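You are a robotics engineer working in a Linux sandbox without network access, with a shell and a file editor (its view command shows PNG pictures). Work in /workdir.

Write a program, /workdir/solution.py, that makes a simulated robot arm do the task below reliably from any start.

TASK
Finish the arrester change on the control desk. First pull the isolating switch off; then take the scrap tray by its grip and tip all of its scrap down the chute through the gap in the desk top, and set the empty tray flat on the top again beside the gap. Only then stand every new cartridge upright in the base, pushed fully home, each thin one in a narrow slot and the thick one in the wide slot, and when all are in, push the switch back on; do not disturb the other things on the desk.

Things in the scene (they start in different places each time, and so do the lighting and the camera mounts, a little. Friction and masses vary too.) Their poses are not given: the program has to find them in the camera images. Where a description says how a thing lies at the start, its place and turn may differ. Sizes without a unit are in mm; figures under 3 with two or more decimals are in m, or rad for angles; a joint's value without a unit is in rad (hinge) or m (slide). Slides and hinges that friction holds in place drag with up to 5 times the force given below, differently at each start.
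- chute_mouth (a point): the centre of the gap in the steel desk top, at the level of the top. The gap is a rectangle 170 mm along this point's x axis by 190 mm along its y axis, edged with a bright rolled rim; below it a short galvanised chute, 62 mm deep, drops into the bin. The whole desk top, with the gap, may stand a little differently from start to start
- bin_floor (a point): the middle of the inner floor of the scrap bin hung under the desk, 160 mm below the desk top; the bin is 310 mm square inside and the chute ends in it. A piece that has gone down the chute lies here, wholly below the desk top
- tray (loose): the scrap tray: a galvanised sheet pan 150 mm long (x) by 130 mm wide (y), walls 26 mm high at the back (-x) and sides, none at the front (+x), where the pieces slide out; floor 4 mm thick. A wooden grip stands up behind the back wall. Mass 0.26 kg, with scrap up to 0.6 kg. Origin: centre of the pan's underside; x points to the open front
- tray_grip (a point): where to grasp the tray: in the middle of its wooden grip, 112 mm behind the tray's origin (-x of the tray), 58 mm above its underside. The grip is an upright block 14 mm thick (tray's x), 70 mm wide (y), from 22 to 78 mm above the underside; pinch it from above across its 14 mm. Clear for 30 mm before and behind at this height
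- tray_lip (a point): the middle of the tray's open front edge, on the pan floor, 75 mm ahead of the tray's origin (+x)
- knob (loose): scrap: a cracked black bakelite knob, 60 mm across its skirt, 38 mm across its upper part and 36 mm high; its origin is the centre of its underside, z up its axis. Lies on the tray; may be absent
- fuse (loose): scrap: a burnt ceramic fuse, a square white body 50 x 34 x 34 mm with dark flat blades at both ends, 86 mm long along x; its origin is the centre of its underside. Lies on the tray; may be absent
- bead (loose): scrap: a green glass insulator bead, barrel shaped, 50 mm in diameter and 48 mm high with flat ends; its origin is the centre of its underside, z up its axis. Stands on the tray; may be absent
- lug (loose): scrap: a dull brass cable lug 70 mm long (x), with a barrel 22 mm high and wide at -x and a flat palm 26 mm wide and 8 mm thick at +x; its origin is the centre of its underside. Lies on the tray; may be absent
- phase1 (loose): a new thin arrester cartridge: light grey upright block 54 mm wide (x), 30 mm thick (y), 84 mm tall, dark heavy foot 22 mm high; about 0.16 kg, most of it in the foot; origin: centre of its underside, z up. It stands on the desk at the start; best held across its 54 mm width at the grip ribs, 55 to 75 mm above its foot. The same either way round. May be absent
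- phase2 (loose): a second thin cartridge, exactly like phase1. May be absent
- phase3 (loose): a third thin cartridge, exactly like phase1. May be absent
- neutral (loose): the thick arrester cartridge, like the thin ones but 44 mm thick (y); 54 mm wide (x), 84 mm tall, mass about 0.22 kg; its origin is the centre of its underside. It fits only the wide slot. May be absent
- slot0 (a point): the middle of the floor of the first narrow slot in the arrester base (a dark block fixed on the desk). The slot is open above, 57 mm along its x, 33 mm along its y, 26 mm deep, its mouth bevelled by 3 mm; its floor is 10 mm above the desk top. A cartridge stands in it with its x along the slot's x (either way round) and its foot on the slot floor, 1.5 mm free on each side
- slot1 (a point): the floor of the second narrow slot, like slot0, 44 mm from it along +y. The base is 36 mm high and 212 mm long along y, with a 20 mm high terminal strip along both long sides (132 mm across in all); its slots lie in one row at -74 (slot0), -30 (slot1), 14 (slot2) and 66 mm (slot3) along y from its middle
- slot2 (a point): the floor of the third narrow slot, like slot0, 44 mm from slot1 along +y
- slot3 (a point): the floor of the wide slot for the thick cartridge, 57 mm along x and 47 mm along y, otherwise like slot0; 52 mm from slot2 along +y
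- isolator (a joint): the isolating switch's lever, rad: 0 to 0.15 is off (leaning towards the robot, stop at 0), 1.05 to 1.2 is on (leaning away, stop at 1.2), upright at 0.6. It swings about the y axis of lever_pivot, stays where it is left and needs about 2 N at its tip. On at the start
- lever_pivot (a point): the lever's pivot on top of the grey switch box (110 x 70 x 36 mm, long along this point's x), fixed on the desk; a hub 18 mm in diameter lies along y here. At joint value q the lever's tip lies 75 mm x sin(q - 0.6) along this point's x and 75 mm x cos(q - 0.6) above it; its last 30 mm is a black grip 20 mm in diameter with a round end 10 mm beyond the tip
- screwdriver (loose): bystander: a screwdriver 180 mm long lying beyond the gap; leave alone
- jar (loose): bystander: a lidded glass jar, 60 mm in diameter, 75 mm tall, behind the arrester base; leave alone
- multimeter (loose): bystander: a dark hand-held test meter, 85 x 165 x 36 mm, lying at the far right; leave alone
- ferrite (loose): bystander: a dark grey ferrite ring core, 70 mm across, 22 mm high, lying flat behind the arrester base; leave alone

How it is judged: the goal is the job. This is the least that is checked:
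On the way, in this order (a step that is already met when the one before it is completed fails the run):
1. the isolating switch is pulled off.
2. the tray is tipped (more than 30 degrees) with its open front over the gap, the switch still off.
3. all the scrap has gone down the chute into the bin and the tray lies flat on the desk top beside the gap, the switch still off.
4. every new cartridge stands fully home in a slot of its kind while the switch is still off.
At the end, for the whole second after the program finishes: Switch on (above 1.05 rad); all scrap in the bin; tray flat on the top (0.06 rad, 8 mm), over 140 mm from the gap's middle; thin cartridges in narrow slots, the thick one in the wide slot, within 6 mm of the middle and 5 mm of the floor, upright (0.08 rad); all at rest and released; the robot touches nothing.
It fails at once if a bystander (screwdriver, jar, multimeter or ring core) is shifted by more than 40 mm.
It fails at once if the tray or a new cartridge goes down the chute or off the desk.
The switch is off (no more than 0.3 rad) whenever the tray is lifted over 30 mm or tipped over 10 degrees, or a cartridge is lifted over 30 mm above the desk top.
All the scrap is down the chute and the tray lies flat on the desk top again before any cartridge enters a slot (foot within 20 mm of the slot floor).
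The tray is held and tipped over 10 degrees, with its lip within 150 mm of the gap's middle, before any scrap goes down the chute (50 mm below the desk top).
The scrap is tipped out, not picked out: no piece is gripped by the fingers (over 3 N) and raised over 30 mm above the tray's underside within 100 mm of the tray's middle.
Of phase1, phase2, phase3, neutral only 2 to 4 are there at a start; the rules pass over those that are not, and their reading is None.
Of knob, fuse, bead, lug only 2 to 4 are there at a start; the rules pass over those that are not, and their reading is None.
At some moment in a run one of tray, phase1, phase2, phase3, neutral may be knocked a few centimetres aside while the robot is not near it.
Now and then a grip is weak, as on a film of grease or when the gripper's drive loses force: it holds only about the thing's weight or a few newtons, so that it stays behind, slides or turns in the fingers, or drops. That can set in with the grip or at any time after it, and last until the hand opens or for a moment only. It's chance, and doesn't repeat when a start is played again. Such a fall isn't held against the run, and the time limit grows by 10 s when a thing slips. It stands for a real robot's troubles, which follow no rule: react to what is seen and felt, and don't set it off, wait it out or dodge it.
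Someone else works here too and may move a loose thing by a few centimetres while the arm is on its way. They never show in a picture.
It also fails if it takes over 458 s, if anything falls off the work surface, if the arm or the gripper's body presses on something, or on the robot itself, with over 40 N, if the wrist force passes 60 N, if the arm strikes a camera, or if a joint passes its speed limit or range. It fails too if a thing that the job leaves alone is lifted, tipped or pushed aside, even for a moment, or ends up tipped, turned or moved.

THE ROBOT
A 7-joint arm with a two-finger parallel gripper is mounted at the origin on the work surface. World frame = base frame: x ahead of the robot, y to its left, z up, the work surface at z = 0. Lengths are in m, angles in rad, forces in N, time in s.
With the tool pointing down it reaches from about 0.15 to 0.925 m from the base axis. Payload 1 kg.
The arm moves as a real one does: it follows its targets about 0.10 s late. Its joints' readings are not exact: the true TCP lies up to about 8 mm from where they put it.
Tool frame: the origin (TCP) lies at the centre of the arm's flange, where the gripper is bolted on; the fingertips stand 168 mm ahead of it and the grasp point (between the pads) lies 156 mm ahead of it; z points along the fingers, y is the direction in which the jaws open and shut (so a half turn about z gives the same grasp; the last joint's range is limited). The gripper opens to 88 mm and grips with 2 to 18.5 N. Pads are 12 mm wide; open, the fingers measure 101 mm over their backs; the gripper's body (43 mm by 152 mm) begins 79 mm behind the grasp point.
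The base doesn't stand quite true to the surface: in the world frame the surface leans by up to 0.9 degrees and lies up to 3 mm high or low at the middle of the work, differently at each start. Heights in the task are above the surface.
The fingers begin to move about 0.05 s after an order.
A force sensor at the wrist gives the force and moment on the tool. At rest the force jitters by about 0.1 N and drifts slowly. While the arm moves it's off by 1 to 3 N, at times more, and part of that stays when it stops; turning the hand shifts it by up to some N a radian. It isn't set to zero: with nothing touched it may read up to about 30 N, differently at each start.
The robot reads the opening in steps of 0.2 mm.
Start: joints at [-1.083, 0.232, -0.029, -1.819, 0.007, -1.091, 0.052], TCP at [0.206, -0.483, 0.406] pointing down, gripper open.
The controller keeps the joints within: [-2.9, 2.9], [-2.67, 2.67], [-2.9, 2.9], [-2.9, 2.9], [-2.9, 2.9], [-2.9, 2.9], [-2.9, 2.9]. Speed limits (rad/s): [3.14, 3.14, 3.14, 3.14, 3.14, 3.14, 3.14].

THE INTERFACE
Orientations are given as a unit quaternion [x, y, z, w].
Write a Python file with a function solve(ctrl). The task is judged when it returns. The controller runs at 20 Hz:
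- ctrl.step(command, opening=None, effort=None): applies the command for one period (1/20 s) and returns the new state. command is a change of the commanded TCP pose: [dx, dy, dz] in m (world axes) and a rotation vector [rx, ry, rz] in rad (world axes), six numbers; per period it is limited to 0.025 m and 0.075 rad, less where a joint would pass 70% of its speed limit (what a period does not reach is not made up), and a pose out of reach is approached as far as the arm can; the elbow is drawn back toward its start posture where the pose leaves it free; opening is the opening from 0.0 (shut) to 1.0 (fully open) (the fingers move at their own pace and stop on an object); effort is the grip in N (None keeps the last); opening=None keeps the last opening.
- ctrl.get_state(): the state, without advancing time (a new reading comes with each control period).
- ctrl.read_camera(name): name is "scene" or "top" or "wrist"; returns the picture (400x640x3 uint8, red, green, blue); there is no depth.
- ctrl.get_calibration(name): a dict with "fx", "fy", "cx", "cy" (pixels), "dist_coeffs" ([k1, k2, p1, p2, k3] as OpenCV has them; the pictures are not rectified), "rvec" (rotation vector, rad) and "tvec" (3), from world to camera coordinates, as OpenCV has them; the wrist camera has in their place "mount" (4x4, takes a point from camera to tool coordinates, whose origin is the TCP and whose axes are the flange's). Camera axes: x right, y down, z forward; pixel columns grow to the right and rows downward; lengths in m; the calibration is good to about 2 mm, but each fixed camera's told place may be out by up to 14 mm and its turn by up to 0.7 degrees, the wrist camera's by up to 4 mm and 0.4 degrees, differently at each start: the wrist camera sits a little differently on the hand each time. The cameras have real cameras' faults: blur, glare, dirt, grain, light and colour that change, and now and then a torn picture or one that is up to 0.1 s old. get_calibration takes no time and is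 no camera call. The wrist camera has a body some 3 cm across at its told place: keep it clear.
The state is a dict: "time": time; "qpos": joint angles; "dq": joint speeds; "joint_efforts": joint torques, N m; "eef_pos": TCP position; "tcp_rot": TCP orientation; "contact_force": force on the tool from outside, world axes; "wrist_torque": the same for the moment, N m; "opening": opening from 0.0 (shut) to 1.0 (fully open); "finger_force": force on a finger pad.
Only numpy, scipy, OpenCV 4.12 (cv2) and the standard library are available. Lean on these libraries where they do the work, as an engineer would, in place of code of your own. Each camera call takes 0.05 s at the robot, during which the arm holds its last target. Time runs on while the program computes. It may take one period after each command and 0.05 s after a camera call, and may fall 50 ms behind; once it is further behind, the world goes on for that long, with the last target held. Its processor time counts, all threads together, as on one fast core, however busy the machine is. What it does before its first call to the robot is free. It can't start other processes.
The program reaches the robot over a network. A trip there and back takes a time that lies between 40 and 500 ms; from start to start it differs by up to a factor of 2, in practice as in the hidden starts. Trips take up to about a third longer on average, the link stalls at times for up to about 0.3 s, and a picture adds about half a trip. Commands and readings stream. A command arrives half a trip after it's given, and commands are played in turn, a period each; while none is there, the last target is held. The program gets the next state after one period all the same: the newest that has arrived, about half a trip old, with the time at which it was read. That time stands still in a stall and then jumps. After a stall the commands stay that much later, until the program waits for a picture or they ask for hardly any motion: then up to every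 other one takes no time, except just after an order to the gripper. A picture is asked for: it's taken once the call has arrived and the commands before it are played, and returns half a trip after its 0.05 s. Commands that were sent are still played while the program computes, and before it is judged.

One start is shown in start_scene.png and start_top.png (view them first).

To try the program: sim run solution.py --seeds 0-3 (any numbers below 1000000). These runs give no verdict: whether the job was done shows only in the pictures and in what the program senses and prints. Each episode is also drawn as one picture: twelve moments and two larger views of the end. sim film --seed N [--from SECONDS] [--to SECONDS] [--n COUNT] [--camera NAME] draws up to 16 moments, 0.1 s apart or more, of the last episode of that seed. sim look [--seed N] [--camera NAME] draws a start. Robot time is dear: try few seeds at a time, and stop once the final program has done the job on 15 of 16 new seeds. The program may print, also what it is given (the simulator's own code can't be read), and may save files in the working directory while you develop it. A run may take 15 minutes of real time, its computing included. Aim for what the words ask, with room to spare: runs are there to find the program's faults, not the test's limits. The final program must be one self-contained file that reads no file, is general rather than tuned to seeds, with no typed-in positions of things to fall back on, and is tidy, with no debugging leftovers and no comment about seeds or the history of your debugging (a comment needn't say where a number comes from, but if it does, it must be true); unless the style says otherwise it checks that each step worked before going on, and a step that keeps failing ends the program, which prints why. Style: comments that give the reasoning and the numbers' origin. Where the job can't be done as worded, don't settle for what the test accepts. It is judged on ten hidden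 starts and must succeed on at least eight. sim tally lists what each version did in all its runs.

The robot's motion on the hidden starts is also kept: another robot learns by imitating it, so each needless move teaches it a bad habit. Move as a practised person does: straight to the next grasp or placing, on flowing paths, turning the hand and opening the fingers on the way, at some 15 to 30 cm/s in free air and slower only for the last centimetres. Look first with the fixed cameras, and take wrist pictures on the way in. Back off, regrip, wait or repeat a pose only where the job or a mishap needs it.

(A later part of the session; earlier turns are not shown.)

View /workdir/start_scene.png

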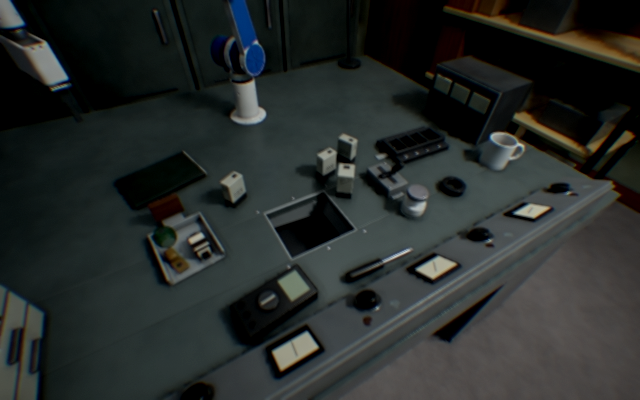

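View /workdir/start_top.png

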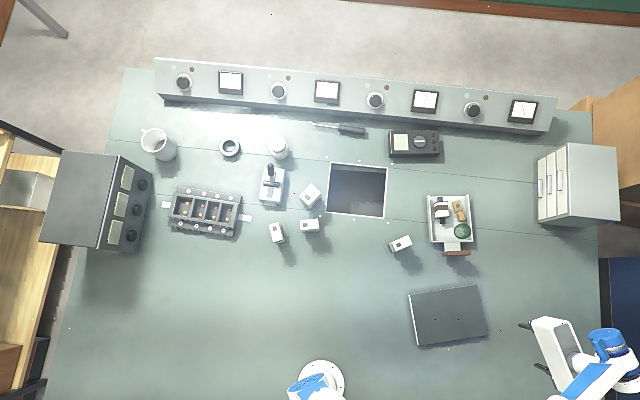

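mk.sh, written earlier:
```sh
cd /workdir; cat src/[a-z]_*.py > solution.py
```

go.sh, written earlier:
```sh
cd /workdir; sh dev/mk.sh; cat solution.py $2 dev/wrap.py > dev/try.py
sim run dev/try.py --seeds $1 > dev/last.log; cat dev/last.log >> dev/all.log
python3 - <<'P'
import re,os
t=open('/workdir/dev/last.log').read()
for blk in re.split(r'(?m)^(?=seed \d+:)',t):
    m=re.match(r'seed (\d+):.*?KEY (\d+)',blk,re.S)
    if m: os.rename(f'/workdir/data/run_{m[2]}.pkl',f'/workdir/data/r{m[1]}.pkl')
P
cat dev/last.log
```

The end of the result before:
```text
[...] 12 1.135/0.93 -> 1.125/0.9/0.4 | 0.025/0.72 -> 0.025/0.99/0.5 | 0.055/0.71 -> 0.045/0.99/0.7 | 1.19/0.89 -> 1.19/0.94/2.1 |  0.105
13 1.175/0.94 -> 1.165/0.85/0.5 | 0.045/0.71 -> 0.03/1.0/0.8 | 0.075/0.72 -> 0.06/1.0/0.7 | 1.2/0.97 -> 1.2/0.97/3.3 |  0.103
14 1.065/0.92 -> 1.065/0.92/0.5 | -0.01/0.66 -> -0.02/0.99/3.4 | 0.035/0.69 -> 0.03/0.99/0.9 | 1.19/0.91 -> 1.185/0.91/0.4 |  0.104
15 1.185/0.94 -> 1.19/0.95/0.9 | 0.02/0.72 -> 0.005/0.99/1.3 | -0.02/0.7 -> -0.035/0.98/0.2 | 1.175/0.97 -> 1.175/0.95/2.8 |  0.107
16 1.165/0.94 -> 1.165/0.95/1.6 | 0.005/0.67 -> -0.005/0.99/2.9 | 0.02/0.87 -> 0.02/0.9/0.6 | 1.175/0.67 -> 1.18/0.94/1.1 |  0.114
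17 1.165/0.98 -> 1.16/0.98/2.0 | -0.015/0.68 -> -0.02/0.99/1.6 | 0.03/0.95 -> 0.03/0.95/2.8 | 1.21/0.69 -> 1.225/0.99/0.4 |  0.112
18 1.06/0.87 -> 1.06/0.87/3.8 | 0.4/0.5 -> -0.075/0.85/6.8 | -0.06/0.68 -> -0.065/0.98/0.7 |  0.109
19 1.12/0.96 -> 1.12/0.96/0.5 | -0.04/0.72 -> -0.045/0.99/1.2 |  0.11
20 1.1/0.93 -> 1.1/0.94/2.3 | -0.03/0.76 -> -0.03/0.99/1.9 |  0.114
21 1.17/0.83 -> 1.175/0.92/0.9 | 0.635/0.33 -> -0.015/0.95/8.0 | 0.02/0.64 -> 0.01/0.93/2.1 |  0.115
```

```bash
cd /workdir; python3 - <<'E'
import sys; sys.path.insert(0,'dev')
from ed import *
sub('b_models.py','''GAP = Model(''','''LEVER = [lever_outline(slope) for slope in np.arange(17) * 0.1]
GAP = Model(''')
sub(J,'return lever_outline(np.arctan2(along[2], along[0])), rigid','return LEVER[max(0, round(np.arctan2(along[2], along[0]) / 0.1))], rigid')
sub(J,'LEVER_ON + 0.1, 0.04)), key','LEVER_ON + 0.1, 0.06)), key')
sub(J,'(8, 4, 2)) for g in likely[-3:]]','(8, 4, 2)) for g in likely[-2:]]')
sub(J,'match.score < 0.45 or misses.min() > 10:','match.score < 0.55 or misses.min() > 16:')
sub(J,'if abs(self.angle - goal) < 0.1:','if abs(self.angle - goal) < LEVER_TOLERANCE:')
sub(J,'if abs(self.angle - goal) > 0.1:                            # the task allows 0.15 rad','if abs(self.angle - goal) > LEVER_TOLERANCE:')
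sub(J,'''# opening for the lever and the tray's grip
''','''# opening for the lever and the tray's grip
LEVER_TOLERANCE = 0.12                # rad from the stop; the task allows 0.15
''')
between(J,'        tray = arm.hand @ inv(self.grasp)\n        desk.tray = pose(','        arm.jaws(NARROW)\n        arm.hold(5)\n        raise Mishap("the grip on the tray','''        tray = arm.hand @ inv(self.grasp)
        log("TRAY ALARM", show(tray), round(arm.opening * 1e3, 1), arm.state["finger_force"])
        if arm.opening < GRIP_THICKNESS - 0.004 or not self.set_down(*self.way_down(urgent=True), GRIP_THICKNESS):
            desk.tray = pose(*tray[:2, 3], desk.height, yaw_of(tray))
''')
E
sh dev/mk.sh; cd dev; python3 t11.py | cut -c1-170 | tail -12; cat > speed.py <<'E'
from off import *
c=[]
for s in sys.argv[1:]:
    r=run(s); S=[x[3] for x in r['steps']]+[p[2] for p in r['pics']]; S=sorted({x['time']:x for x in S}.values(),key=lambda x:x['time'])
    t=np.array([x['time'] for x in S]); p=np.array([x['eef_pos']+Rotation.from_quat(x['tcp_rot']).apply([0,0,.156]) for x in S])
    v=np.linalg.norm(p[2:]-p[:-2],axis=1)/(t[2:]-t[:-2]); k=1900/t[-1]
    im=np.full((220,1920,3),255,np.uint8)
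    for g in (0,.1,.2,.3): cv2.line(im,(0,int(200-g*600)),(1920,int(200-g*600)),(220,220,220))
    for q in r['pics']: cv2.line(im,(int(q[2]['time']*k),0),(int(q[2]['time']*k),220),(0,200,0))
    for g in range(0,int(t[-1]),5): cv2.putText(im,str(g),(int(g*k),215),0,.4,(0,0,0))
    cv2.polylines(im,[np.c_[t[1:-1]*k,200-v*600].astype(np.int32)],False,(200,0,0),1,cv2.LINE_AA)
    cv2.polylines(im,[np.c_[t*k,200-p[:,2]*600].astype(np.int32)],False,(0,0,200),1,cv2.LINE_AA); c.append(im)
save('a',np.vstack(c))
E
cd ..; sh dev/go.sh 22-25 | grep -v -e '#[0-1] ' -e ' top:' -e ' base ' ; cd dev; python3 speed.py 22 23 24 25
```

View /workdir/pics/a.png

```text
10 1.135/0.95 -> 1.135/0.96/0.7 | 0.05/0.69 -> 0.055/0.99/1.0 | 0.015/0.7 -> 0.015/0.99/4.4 | 1.165/0.29 -> 1.18/0.97/10.7 | 1.215/0.97 -> 1.215/0.98/1.8 |  0.042
11 1.13/0.95 -> 1.13/0.97/0.9 | 0.065/0.7 -> 0.065/0.97/3.2 | 0.08/0.77 -> 0.065/0.99/1.3 | 1.18/0.8 -> 1.185/0.93/4.7 |  0.043
12 1.135/0.93 -> 1.13/0.96/1.4 | 0.025/0.72 -> 0.02/0.99/0.7 | 0.055/0.71 -> 0.05/0.99/0.7 | 1.19/0.89 -> 1.19/0.93/2.1 |  0.043
13 1.175/0.94 -> 1.165/0.85/0.6 | 0.045/0.71 -> 0.03/1.0/0.8 | 0.075/0.72 -> 0.065/1.0/0.7 | 1.2/0.97 -> 1.2/0.96/3.3 |  0.043
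14 1.065/0.92 -> 1.065/0.92/0.4 | -0.01/0.66 -> -0.035/0.99/3.4 | 0.035/0.69 -> 0.03/0.99/0.9 | 1.19/0.91 -> 1.185/0.91/0.4 |  0.042
15 1.185/0.94 -> 1.19/0.95/0.9 | 0.02/0.72 -> 0.01/0.99/1.2 | -0.02/0.7 -> -0.035/0.98/0.2 | 1.175/0.97 -> 1.175/0.96/2.9 |  0.044
16 1.165/0.94 -> 1.165/0.95/1.6 | 0.005/0.67 -> -0.005/0.99/2.9 | 0.02/0.87 -> 0.02/0.9/0.6 | 1.175/0.67 -> 1.18/0.88/0.9 |  0.047
17 1.165/0.98 -> 1.16/0.98/2.0 | -0.015/0.68 -> -0.02/0.99/1.6 | 0.03/0.95 -> 0.03/0.97/2.7 | 1.21/0.69 -> 1.22/0.99/0.4 |  0.048
18 1.06/0.87 -> 1.06/0.87/3.8 | 0.4/0.5 -> -0.075/0.78/7.2 | -0.06/0.68 -> -0.065/0.98/0.7 |  0.045
19 1.12/0.96 -> 1.12/0.96/0.5 | -0.04/0.72 -> -0.045/0.99/1.0 |  0.046
20 1.1/0.93 -> 1.1/0.94/2.3 | -0.03/0.76 -> -0.03/0.99/1.9 |  0.046
21 1.17/0.83 -> 1.175/0.93/1.0 | 0.635/0.33 -> -0.015/0.95/8.0 | 0.02/0.64 -> 0.01/0.93/2.2 |  0.047
seed 22: ran (62.04 s, 1.42 s of it while the program computed)
  peaks (forces smoothed over 0.04 s; joint_speed as a share of its limit): {'wrist_N': 24.46, 'joint_speed': 0.53}
  printed:
      5.6 #2 switch 0.87 [689.9  57.4   2.5] [-23.5  -0.   -0. ] [4.2 1.3 2.5]
      5.6 #2 lever 1.07 0.89 0.5
      9.0 #3 lever -0.02 0.99 0.6
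     12.0 #4 tray 0.95 [ 453.1 -388.8    4. ] [-104.7   -0.1    0. ] [-1.3  1.3  1.5]
     19.3 #6 tray in hand 0.97 0.97 [-111.7    1.    50.2] [89.9  0.2  0.2]
     19.3 #6 bare? 0
     22.3 #7 down 0.93 [ 517.6 -323.1    1.8] [ 0.  -0.2  0. ]
     25.4 #8 wrist: [44 0.98 [474.5 -19.5   1.6] [-110.9   -0.1   -0.1]]
     30.3 #10 held 0.77 [ -0.1   0.5 -61. ] [-90.   -0.1  -0.3] 53.7
     33.2 #11 seated 0.87 [1.1 0.5 0.6] [180.   -0.   -0.6] [0. 0.]
     35.5 #12 wrist: [30 0.98 [457.9 278.    1.1] [-129.6   -0.    -0.1]]
     40.0 #14 held 0.75 [ -1.3  -0.1 -63.2] [-90.   -0.1   0. ] 53.7
     43.0 #15 seated 0.86 [ 0.7 -0.3  1.2] [-179.9    0.    -0.3] [0. 0.]
     45.5 #16 wrist: [30 0.97 [411.1 119.2   2. ] [-136.8   -0.1   -0.1]]
     50.4 #18 held 0.77 [ -0.7   0.4 -62.9] [-90.   -0.1  -0.2] 53.7
     53.4 #19 seated 0.87 [ 0.9 -0.   0.8] [-180.     0.1   -0.2] [0. 0.]
     55.8 #20 switch 0.79 [688.8  57.1   4. ] [-23.5  -0.1  -0. ] [-1.  -0.3  1.5]
     55.8 #20 lever 0.015 1.0 1.0
     59.2 #21 lever 1.205 0.93 3.0
    Done.
    KEY 1799223892756681
seed 23: ran (62.78 s, 2.95 s of it while the program computed)
  peaks (forces smoothed over 0.04 s; joint_speed as a share of its limit): {'wrist_N': 30.84, 'joint_speed': 0.46}; upsets: ['phase2 was moved 27 mm at 3.5 s', 'neutral knocked at 36.3 s']
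  printed:
      5.3 #2 switch 0.87 [589.7 216.    6.7] [ 7.2  0.  -0. ] [-1.5  6.8  6.7]
      5.3 #2 lever 1.11 0.77 1.2
      8.6 #3 lever -0.015 0.99 5.2
     12.0 #4 tray 0.99 [ 440.7 -277.3    7.4] [150.5   0.2   0.1] [ 3.2 -0.2  0.8]
     18.1 #6 tray in hand 0.68 0.68 [-112.5   -1.3   49. ] [-89.9   0.6  -0.1]
     18.1 #6 bare? 3
     20.8 #7 down 0.96 [ 562.9 -297.3    8. ] [89.6 -0.  -0.4]
     23.9 #8 wrist: [44 0.98 [473.4   8.2   6.5] [13.7 -0.1  0.1]]
     28.6 #10 held 0.82 [ -0.2   0.8 -62.3] [90.  -0.2  0.2] 53.7
     31.2 #11 seated 0.91 [-0.3  1.2  0.2] [ 0.  -0.3  0.2] [0. 0.]
     33.7 #12 wrist: [30 0.39 [508.3 183.9   7. ] [-169.   -0.   -0.]]
     33.7 #12 fallen? 0.78 [416.7 191.7   6.6] [164.6   0.3  -0.8] 0.78 [416.7 191.7   6.7] [164.6   0.3  -0.7]
     36.4 #13 two views 0.77 0.77 [417.2 192.2   5. ] [163.8   0.4  -0.6]
     41.5 #15 held 0.85 [  0.2   1.2 -63. ] [-89.9   0.4  -0.9] 53.7
     44.1 #16 seated 0.95 [0.2 0.7 0.5] [-179.9    0.5   -0.6] [0. 0.]
     46.8 #17 wrist: [30 0.97 [556.6 146.4   7. ] [-13.7  -0.1   0.2]]
     51.4 #19 held 0.8 [  0.2   0.8 -62.5] [90.  -0.1  0.5] 53.7
     54.0 #20 seated 0.92 [ 0.3  0.8 -0.2] [-0.1 -0.3  0.2] [0. 0.]
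     56.9 #21 switch 0.83 [588.7 215.9   6.5] [ 7.2 -0.  -0. ] [-1.  -0.1 -0.2]
     56.9 #21 lever 0.025 0.99 1.8
     60.2 #22 lever 1.195 0.77 2.1
    Done.
    KEY 1799223896969858
seed 24: ran (74.39 s, 3.12 s of it while the program computed)
  peaks (forces smoothed over 0.04 s; joint_speed as a share of its limit): {'wrist_N': 33.09, 'joint_speed': 0.46}; upsets: ['phase1 was moved 35 mm at 7.5 s', 'phase1 knocked at 32.8 s']
  printed:
      5.2 #2 switch 0.87 [711.4  91.    6.7] [-10.5  -0.    0. ] [ 11.7 -22.2   6.7]
      5.2 #2 lever 1.11 0.97 2.7
      8.4 #3 lever 0.005 1.0 1.4
     11.5 #4 tray 0.92 [ 527.4 -431.3    0.7] [-120.3    0.     0.1] [-2.1 -2.1 -6. ]
     18.8 #6 tray in hand 0.7 0.7 [-112.1   -0.1   50. ] [90.1  0.4  0.1]
     18.8 #6 bare? 45
     22.2 #7 down 0.87 [ 512.  -310.9    0.3] [-0.3 -0.1  0.1]
     25.6 #8 wrist: [44 0.86 [ 433.3 -114.2    1.4] [33.2 -0.   0.1]] [44 0.37 [489.7 -47.    6.4] [95.5 -0.   0. ]]
     31.1 #10 held 0.84 [ -0.2   0.4 -62.9] [90.1 -0.1 -0. ] 54.0
     33.2 #10 caught [-4.1 -3.  16.9] 25.9
    seating: the cartridge caught on the slot's rim
     34.5 #11 held 0.84 [ -0.2   0.6 -63. ] [90.1 -0.2 -0.1] 54.0
     37.0 #12 seated 0.85 [-1.1  0.6 -0.6] [ 0.1 -0.2 -0.1] [0. 0.]
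     39.6 #13 wrist: [30 0.58 [438.7 130.    8.1] [-130.8   -0.    -0. ]] [30 0.37 [490.7 284.4   8.4] [99.2 -0.   0. ]]
     39.6 #13 fallen? 0.62 [498.3 266.6  32.4] [98.3 64.4 -4.7] 0.61 [441.6 126.5   5.5] [-128.4    0.2    5. ]
     42.5 #14 two views 0.8 0.8 [436.4 130.2   4.1] [-126.7   -0.1    0.6]
    seating: a cartridge has been moved
     44.8 #15 wrist: [30 0.99 [491.   83.6   8.1] [-146.2    0.    -0. ]] [30 0.85 [434.9 129.9   4.5] [-127.3   -0.     0. ]]
     49.8 #17 held 0.81 [ -0.5   0.5 -63. ] [-90.    0.1  -0.3] 54.0
     51.9 #17 caught [-4.  -2.7 19.7] 26.0
    seating: the cartridge caught on the slot's rim
     53.4 #18 held 0.81 [ -0.6   0.5 -63. ] [-90.    0.1  -0.4] 54.0
     56.0 #19 seated 0.91 [-0.7  0.8  0.1] [180.    0.2  -0.4] [0. 0.]
     58.8 #20 wrist: [30 0.86 [491.6  83.9   4.9] [-146.3    0.    -0. ]]
     63.3 #22 held 0.83 [ -1.2   0.5 -63.2] [-90.    0.1  -0.5] 54.0
     65.8 #23 seated 0.92 [-0.1  0.3 -0.2] [-180.     0.1   -0.3] [0. 0.]
     68.5 #24 switch 0.82 [711.2  91.7   7. ] [-10.5  -0.    0. ] [-0.1  0.7  0.3]
     68.5 #24 lever 0.03 1.0 2.5
     71.6 #25 lever 1.18 0.96 4.1
    Done.
    KEY 1799223906240996
seed 25: ran (51.28 s, 1.04 s of it while the program computed)
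  peaks (forces smoothed over 0.04 s; joint_speed as a share of its limit): {'wrist_N': 22.15, 'joint_speed': 0.49}
  printed:
      5.2 #2 switch 0.86 [590.5 175.1   4. ] [-8.5 -0.   0. ] [15.2  0.5  4. ]
      5.2 #2 lever 1.165 0.98 0.4
      8.6 #3 lever 0.05 0.99 0.7
     12.0 #4 tray 0.97 [ 551.2 -338.1    6.8] [-6.2 -0.1  0. ] [-6.1 -6.2  2.7]
     18.7 #6 tray in hand 0.68 0.68 [-112.7    0.6   48.9] [-90.4  -1.1  -0. ]
     18.7 #6 bare? 0
     21.4 #7 down 0.98 [ 589.5 -301.     4. ] [93.4 -0.2  0. ]
     25.1 #8 wrist: [44 0.98 [399.6 147.    4.1] [52.7  0.   0.1]]
     29.5 #10 held 0.87 [ -1.1   0.6 -62.7] [90.  -0.   0.5] 53.7
     32.2 #11 seated 0.98 [ 0.2  0.9 -0.2] [ 0.  -0.3  0.6] [0. 0.]
     35.4 #12 wrist: [30 0.99 [307.6 314.5   3.2] [112.4  -0.    0.2]]
     39.8 #14 held 0.86 [  1.9   0.7 -60.4] [90.1 -0.1  0.4] 53.7
     42.5 #15 seated 0.84 [ 0.1  1.  -0.1] [-179.9   -0.1    0.4] [0. 0.]
     45.3 #16 switch 0.86 [590.1 173.2   3. ] [-8.2  0.  -0. ] [-0.4 -1.9 -1. ]
     45.3 #16 lever 0.08 0.94 1.7
     48.6 #17 lever 1.22 0.99 3.7
    Done.
    KEY 1799223880360461
seed 22 drawn, picture: /workdir/pics/film_66_22.png
seed 23 drawn, picture: /workdir/pics/film_66_23.png
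seed 24 drawn, picture: /workdir/pics/film_66_24.png
seed 25 drawn, picture: /workdir/pics/film_66_25.png
4 run
```

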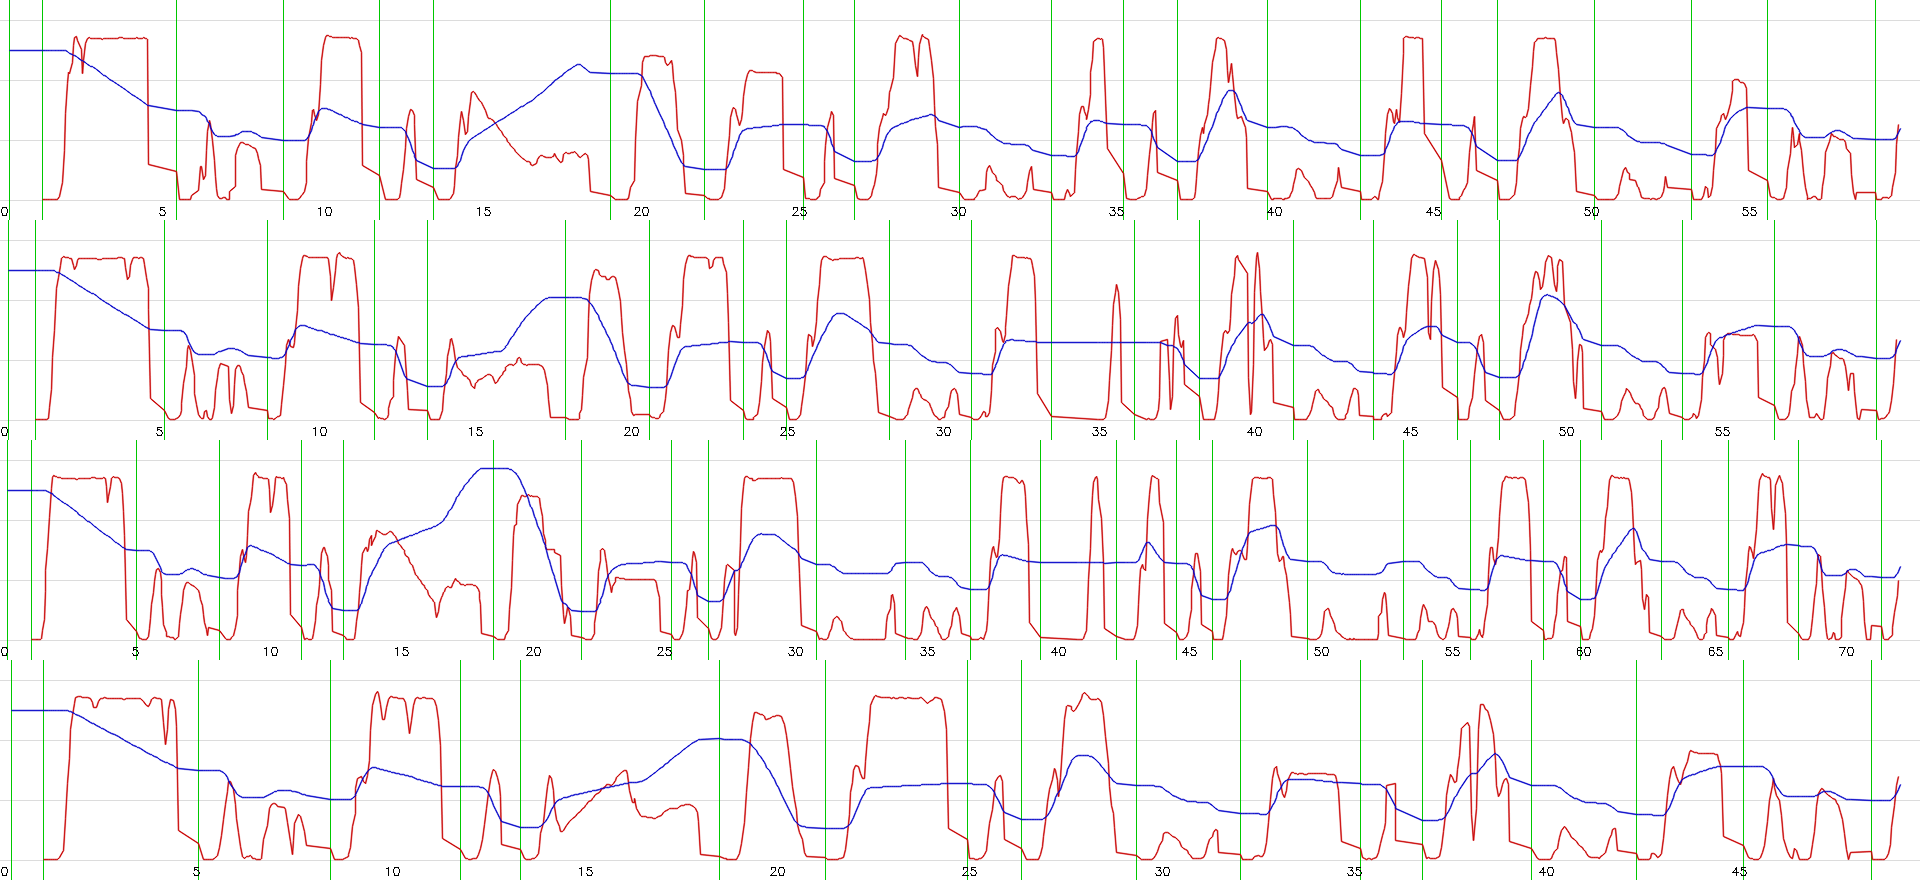

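```bash
cd /workdir/dev; python3 ins.py 24 10 17 22 | cut -c1-100 | awk 'NR%1==0' | grep -v '24\.9\|25\.[0-9]\] \[-[34]' | head -40; python3 - <<'E'
from off import *
c=[]
for s,i in ((23,12),(23,13),(24,13),(24,14),(24,6),(24,9)): c.append(run(s)['pics'][i][1])
save('a',tile(c,3))
E
grep -e top: -e '^seed' last.log
```

View /workdir/pics/a.png

```text
-- 10 [' 31.1 #10 held 0.84 [ -0.2   0.4 -62.9] [90.1 -0.1 -0. ] 54.0', ' 31.1 #10 base 0.89 [525.3 
31.07 [-3.8 -2.  42.1] [0. 0. 0.] [0. 0. 0.] 18.4
31.91 [-0.7 -0.1 32. ] [-0.5  0.3 -0.3] [2. 1. 0.] 18.4
32.00 [ 0.3  0.6 29.2] [ 0.2 -0.   0.2] [ 3. -2. -0.] 18.4
32.10 [ 0.4  0.3 26.1] [-1.9 -1.   6.5] [-15.  14.   0.] 18.4
32.19 [ 1.9  0.9 26. ] [-1.7 -1.  10.6] [-10.  16.  -0.] 18.5
32.40 [ 3.5  1.5 25.9] [-2.8 -2.4 14.5] [-30.  29.   6.] 18.5
33.69 [ 4.2  1.5 25.9] [-1.8 -1.6 12. ] [-13.  -2.   7.] 18.5
33.80 [ 2.1  0.6 26.2] [0.3 0.6 0.3] [ 4. -5.  1.] 18.4
33.89 [-1.4 -0.5 29.1] [0.6 0.8 0.3] [ 4. -2. -1.] 18.4
-- 17 [' 49.8 #17 held 0.81 [ -0.5   0.5 -63. ] [-90.    0.1  -0.3] 54.0', ' 49.8 #17 base 0.94 [525
49.77 [ 0.6 -0.2 47.2] [0. 0. 0.] [0. 0. 0.] 18.4
50.67 [-0.5  0.3 31.9] [-0.3 -0.1 -0. ] [2. 1. 1.] 18.4
50.79 [-0.4  0.3 27.7] [-0.4  0.2 -0.1] [2. 1. 1.] 18.4
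50.90 [ 0.5  0.5 26. ] [-1.6 -0.6  8.8] [-10.  16.   1.] 18.4
51.03 [ 2.3  1.1 26. ] [-2.8 -1.7 14.1] [-16.  26.  -1.] 18.5
51.14 [ 3.   1.4 26. ] [-2.8 -1.6 14.9] [-19.  27.   2.] 18.5
51.23 [ 3.2  1.4 25.9] [-2.9 -1.8 15.2] [-22.  30.   3.] 18.5
52.38 [ 4.2  1.5 25.9] [-2.9 -2.3 15.8] [-30.  30.   5.] 18.5
52.48 [ 4.1  1.4 26.1] [ 1.2 -0.1  5.9] [ 11. -41.   4.] 18.5
52.60 [-1.  -0.1 27.9] [-0.4 -0.2 -0.1] [ 0.  4. -2.] 18.4
-- 22 [' 63.3 #22 held 0.83 [ -1.2   0.5 -63.2] [-90.    0.1  -0.5] 54.0', ' 63.3 #22 base 0.94 [525
63.26 [ 0.9  1.2 46.6] [0. 0. 0.] [0. 0. 0.] 18.4
64.12 [-0.7  0.3 32.8] [-0.2  0.8  0.1] [1. 0. 2.] 18.4
64.26 [-0.6  0.3 27.6] [ 0.2 -0.   0.1] [ 0. -0.  1.] 18.4
64.37 [-0.7  0.3 24.3] [-0.7 -0.2  0. ] [-1.  4.  1.] 18.4
64.47 [-0.6  0.3 21.9] [-0.2  0.   0.4] [1. 2. 1.] 18.4
64.58 [-0.6  0.2 20. ] [-0.3 -0.1 -0.3] [-0. -0.  0.] 18.4
64.71 [-0.6  0.2 19.4] [-0.5  0.1 -0. ] [-0.  2.  1.] 18.4
64.83 [-0.6  0.3 19.4] [-0.5  0.2  0.1] [-0.  4.  1.] 18.4
64.92 [-0.6  0.3 19.2] [-0.6  0.1  0. ] [-0.  6.  1.] 18.4
65.03 [-0.6  0.4 17.2] [-0.7  0.2  0. ] [-1.  9.  2.] 18.4
65.13 [-0.5  0.4 12.7] [-0.6  0.1  0.1] [1. 2. 2.] 18.4
65.26 [-0.5  0.1  6.2] [-0.4 -0.1 -0.6] [0. 0. 2.] 18.4
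65.37 [-0.7 -0.   1.8] [-0.6 -0.3  0. ] [-0.  2.  2.] 18.4
65.83 [-0.2  0.1 -0.4] [-2.1 -1.5  7.2] [-28.  58.   4.] 18.3
seed 22: ran (62.04 s, 1.42 s of it while the program computed)
      0.3 #0 top: [30 0.90 [453. 277.]] [44 0.89 [471. -23.]] [30 0.84 [408. 118.]]
     13.7 #5 top: [30 0.91 [459. 277.]] [44 0.88 [474. -20.]] [30 0.85 [411. 118.]]
     27.0 #9 top: [30 0.90 [459. 277.]] [30 0.82 [411. 118.]]
     37.2 #13 top: [30 0.84 [411. 118.]]
     47.3 #17 top: [44 0.48 [639. 100.]]
seed 23: ran (62.78 s, 2.95 s of it while the program computed)
      0.3 #0 top: [44 0.93 [474.   1.]] [30 0.88 [534. 121.]] [30 0.87 [417. 184.]]
     13.7 #5 top: [44 0.91 [471.   7.]] [30 0.88 [555. 145.]] [30 0.86 [414. 190.]]
     25.2 #9 top: [30 0.88 [555. 145.]] [30 0.86 [414. 190.]]
     38.5 #14 top: [30 0.89 [555. 145.]]
     48.1 #18 top:
seed 24: ran (74.39 s, 3.12 s of it while the program computed)
      0.3 #0 top: [30 0.91 [480. 103.]] [30 0.90 [441. 220.]] [44 0.88 [423. -95.]]
     13.1 #5 top: [30 0.90 [492.  82.]] [30 0.89 [423. 184.]]
     27.0 #9 top: [30 0.90 [423. 184.]] [30 0.89 [492.  82.]]
     46.1 #16 top:
     60.2 #21 top:
seed 25: ran (51.28 s, 1.04 s of it while the program computed)
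      0.3 #0 top: [44 0.87 [387. 145.]] [30 0.86 [297. 310.]] [44 0.54 [684. 232.]]
     13.5 #5 top: [30 0.86 [312. 313.]] [44 0.86 [402. 145.]] [44 0.52 [702. 232.]]
     26.6 #9 top: [44 0.53 [699. 232.]]
     37.0 #13 top: [44 0.55 [699. 232.]]
seed 22 drawn, picture: /workdir/pics/film_66_22.png
seed 23 drawn, picture: /workdir/pics/film_66_23.png
seed 24 drawn, picture: /workdir/pics/film_66_24.png
seed 25 drawn, picture: /workdir/pics/film_66_25.png
```

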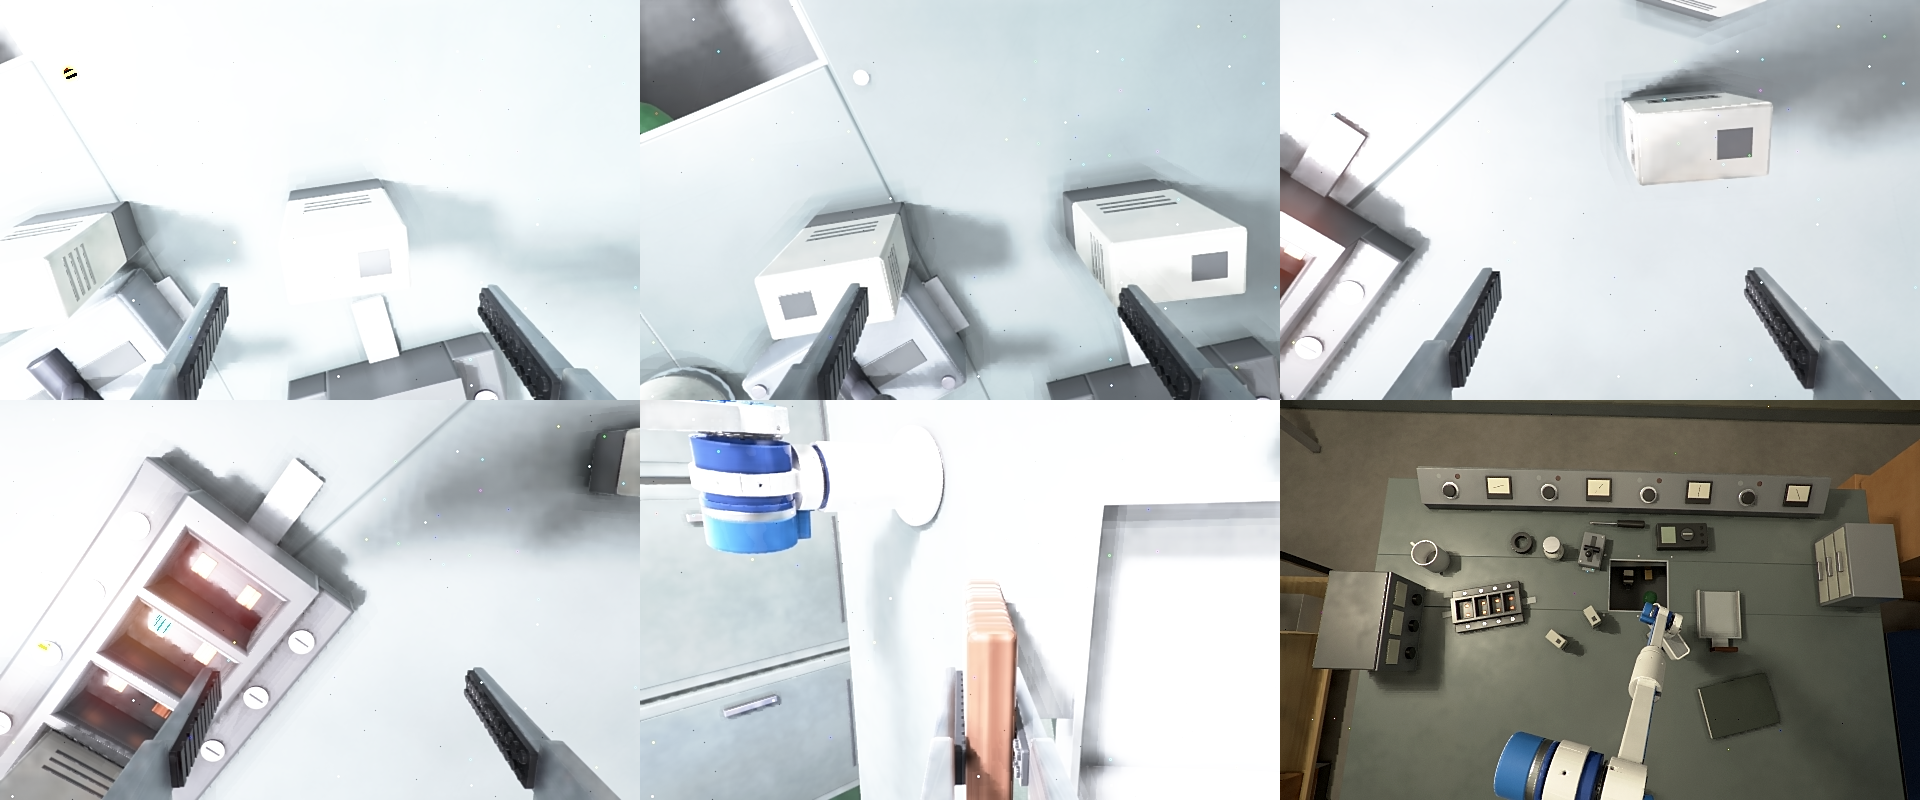

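```bash
cd /workdir/dev; cat > t12.py <<'E'
from off import *
import re
def model(t,pol):
    import inspect
    src=inspect.getsource(solution.cartridge_model).replace("thickness - 1.4, LIGHTER)",f"thickness - 1.4, {pol})"); ns=dict(vars(solution)); exec(src,ns); return ns['cartridge_model'](t)
M={(t,p):model(t,p) for t in (30,44) for p in ('LIGHTER','EITHER')}
cases=[]
for s in [0,4,5,6,7,8,9,10,11,12,13,14,15,16,17,22,23,24,25]:
    r=run(s); a0=Arm(Fake(r,1)); solution.log=lambda *a:None; a0.calibrate_wrist_camera()
    for l in r['log']:
        m=re.search(r'#(\d+) wrist: \[(\d+) (0\.[789]\d|1.00) (\[.*?\]) (\[.*?\])',l)
        if m: cases.append((s,int(m[1]),int(m[2]),P(*map(float,(m[4][1:-1]+' '+m[5][1:-1]).split())),a0.wrist_camera))
    if s==23: cases.append((23,12,30,P(417,192,6,164),a0.wrist_camera))
    if s==24: cases.append((24,13,30,P(436,130,4.5,-127),a0.wrist_camera))
    if s==17: cases.append((17,19,30,P(297.6,278.5,7,-31.4),a0.wrist_camera))
res={}
for s,i,t,T,cam in cases:
    a=Arm(Fake(run(s),i)); a.wrist_camera=cam; v=a.look(0)
    row=[]
    for pol,sides in (('LIGHTER',False),('EITHER',False),('EITHER',True),('LIGHTER',True)):
        t0=time.process_time()
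        S=Search(v,a.hand[:2,3]-.13,a.hand[:2,3]+.13,.002,T[2,3]+0.003,.04)
        pk=S.peaks(M[t,pol],turns(0,2*np.pi-.2,.21),6,.02,sides)
        k=next((k for k,p in enumerate(pk) if apart(p.pose,T)<.008 and abs(wrap(yaw_of(p.pose)-yaw_of(T),np.pi))<.25),None)
        dt=time.process_time()-t0
        if k is None: row.append('   MISS     '); continue
        m=refine(v,M[t,'EITHER'],pk[k].pose,STANDING)
        row.append(f'{k} {pk[k].score:.2f} {"w" if shows_window(v,pk[k].pose) else "-"} {m.score:.2f}')
    if any('MISS' in x or '-' in x or float(x.split()[1])<.6 or float(x.split()[3])<.8 for x in row): print(s,i,row,round(dt,2))
print(len(cases))
E
python3 t12.py
```

```text
6 20 ['0 0.78 w 0.78', '0 0.78 w 0.78', '0 0.51 w 0.78', '0 0.51 w 0.78'] 0.09
6 25 ['0 0.85 w 0.82', '0 0.85 w 0.82', '1 0.63 w 0.78', '1 0.63 w 0.78'] 0.09
6 38 ['0 0.78 w 0.86', '0 0.78 w 0.86', '0 0.58 w 0.86', '0 0.58 w 0.86'] 0.09
16 16 ['0 0.88 w 0.85', '0 0.88 w 0.85', '0 0.59 w 0.85', '0 0.59 w 0.85'] 0.1
17 19 ['   MISS     ', '   MISS     ', '0 0.63 w 0.96', '0 0.62 w 0.96'] 0.09
23 12 ['4 0.35 w 0.84', '   MISS     ', '0 0.52 w 0.84', '0 0.51 w 0.84'] 0.09
24 15 ['0 0.86 w 0.98', '0 0.86 w 0.98', '1 0.59 w 0.98', '1 0.59 w 0.98'] 0.09
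24 13 ['0 0.55 w 0.79', '0 0.69 w 0.96', '1 0.53 w 0.89', '0 0.48 w 0.89'] 0.09
67
```

```bash
cd /workdir; python3 - <<'E'
import sys; sys.path.insert(0,'dev')
from ed import *
sub('b_models.py','def cartridge_model(thickness, fallen=False):','def cartridge_model(thickness, top=LIGHTER, fallen=False):')
sub('b_models.py','thickness - 1.4, LIGHTER)       # rounding','thickness - 1.4, top)           # rounding')
sub('b_models.py','''CARTRIDGE = {thickness: cartridge_model(thickness) for thickness in (THIN, THICK)}
''','''FAR_CARTRIDGE = {thickness: cartridge_model(thickness) for thickness in (THIN, THICK)}
# The wrist camera may be so overexposed that the desk is as bright as a cartridge.
CARTRIDGE = {thickness: cartridge_model(thickness, EITHER) for thickness in (THIN, THICK)}
''')
sub(D,'def standing_cartridges(self, view, search):','def standing_cartridges(self, view, search, models, sides=False):')
sub(D,'''in CARTRIDGE.items()
                for peak in search.peaks(model, turns(0, 2 * np.pi - 0.2, 0.21), 12, 0.02)
                if peak.score > 0.45''','''in models.items()
                for peak in search.peaks(model, turns(0, 2 * np.pi - 0.2, 0.21), 12, 0.02, sides)
                if peak.score > 0.42''')
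sub(D,'in self.standing_cartridges(view, search)\n','in self.standing_cartridges(view, search, FAR_CARTRIDGE)\n')
between(D,'    def update_from_wrist','    def merge','''    def update_from_wrist(self, view, cartridge, radius):
        """Goes by the tops; if that does not find this cartridge, by the sides as well."""
        search = Search(view, cartridge.middle[:2] - radius, cartridge.middle[:2] + radius, 0.002, self.height, reach=0.04)
        for sides in (False, True):
            hits = [(thickness, refine(view, CARTRIDGE[thickness], peak.pose, STANDING))
                    for thickness, peak in self.standing_cartridges(view, search, CARTRIDGE, sides)]
            log("wrist:", *[f"[{t} {m.score:.2f} {show(m.pose)}]" for t, m in hits])
            self.merge(hits, [c for c in self.loose if not sides or c.doubt], 0.72, not sides)
            if not cartridge.doubt:
                break

''')
sub(D,'def merge(self, hits, known, sure):','def merge(self, hits, known, sure):')
sub(D,'''            self.merge(hits, [c for c in self.loose if not sides or c.doubt], 0.72, not sides)
''','''            self.merge(hits, self.loose, 0.72)
''')
sub(J,'desk.update_from_wrist(view, cartridge.middle, 0.17','desk.update_from_wrist(view, cartridge, 0.17')
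between(J,'        best = matches[0].pose\n','        if np.linalg.norm(middle[:2] - hand[:2]) < 0.08','''        middle, hand = apply(matches[0].pose, HEIGHT / 2 * Z), arm.stance
''')
sub(J,'AIM = np.array([-0.4, 0.2, 0]) * MM','AIM = np.array([-0.7, 0.2, 0]) * MM')
sub(J,'''class CartridgeWork(Work):
''','''class CartridgeWork(Work):
    def __init__(self, arm, desk):
        super().__init__(arm, desk)
        self.aim = AIM

''')
sub(J,'slot, aim = self.slot_for(cartridge), AIM.copy()','slot, aim = self.slot_for(cartridge), self.aim.copy()')
sub(J,'''            elif self.push_home(cartridge, at, held, slot):
''','''            elif self.push_home(cartridge, at, held, slot):
                self.aim = (self.aim + aim) / 2                     # part of a miss comes back with the next cartridge
''')
between(J,'        for _ in range(3):\n            view = arm.look(4)\n            if self.is_bare','    def in_hand(self, view):','''        view = arm.look(4)
        self.poured = self.is_bare(view, self.in_hand(view))
        if not self.poured:
            print("pouring: scrap seems to be left on the tray, shaking it")
            self.carry([(tipped[-4], FREE), (tipped[-1], FREE)] * 2)
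            arm.hold(10)

''')
sub(J,'''        match = refine(arm.look(), TRAY, desk.tray,''','''        view = arm.look()
        match = refine(view, TRAY, desk.tray,''')
sub(J,'''            raise Mishap("the tray does not lie flat beside the gap")
''','''            raise Mishap("the tray does not lie flat beside the gap")
        self.poured = self.poured or self.is_bare(view, match.pose)
        if not self.poured:
            raise Mishap("scrap is still on the tray")
''')
sub(J,'''    def carry(self, path):
        loose, unloaded = self.grip_alarm(GRIP_THICKNESS), self.load_alarm()
        if self.arm.follow(path, lambda: loose() or unloaded()):''','''    def carry(self, path, laden=False):
        loose, unloaded = self.grip_alarm(GRIP_THICKNESS), self.load_alarm()
        if self.arm.follow(path, lambda: loose() or laden and unloaded()):''')
sub(J,'missing.append(not self.poured and tray[2, 3]','missing.append(tray[2, 3]')
sub(J,'[(s, 0.1) for s in tipped[4:]])','[(s, 0.1) for s in tipped[4:]], laden=True)')
sub(J,'''        return np.sum(np.linalg.norm(slope, axis=1) > max(0.08, 2.5 * noise)) < 70''','''        return np.sum(np.linalg.norm(slope, axis=1) > max(0.08, 2.5 * noise)) < 85''')
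E
sh dev/mk.sh; cd dev; cat > t13.py <<'E'
from off import *
import re
num=lambda l:[float(x) for x in re.findall(r'-?\d+\.\d*',l[l.index('['):])]
solution.log=lambda *a:None; D=[]
for s in [0,4,7,8,9,10,11,12,22,23,24,25]:
    r=run(s); a0=Arm(Fake(r,1)); a0.calibrate_wrist_camera()
    for l in r['log']:
        if ' held ' in l:
            a=Arm(Fake(r,int(l.split()[1][1:]))); a.wrist_camera=a0.wrist_camera; v=a.look(0); h=P(*num(l)[:6]); h0=pose(0,0,-.063,yaw_of(h)); sl=np.array([0.012,0.004,0.005,0.002,0.002,0.003])
            t=max((30,44),key=lambda t:v.score(CARTRIDGE[t],a.hand@h))
            m=[refine(v,M[t],a.hand@h0,sl) for M in (FAR_CARTRIDGE,CARTRIDGE)]; p=[(inv(a.hand)@x.pose)[:3,3]*1e3 for x in m]; D.append(np.r_[p[1]-p[0],m[0].score,m[1].score])
D=np.array(D); print(D.mean(0).round(2),D.std(0).round(2),abs(D).max(0).round(2))
E
python3 t13.py
```

```text
[-0.07 -0.01  0.16  0.85  0.86] [0.23 0.03 0.71 0.05 0.09] [1.12 0.14 3.37 0.98 0.99]
```

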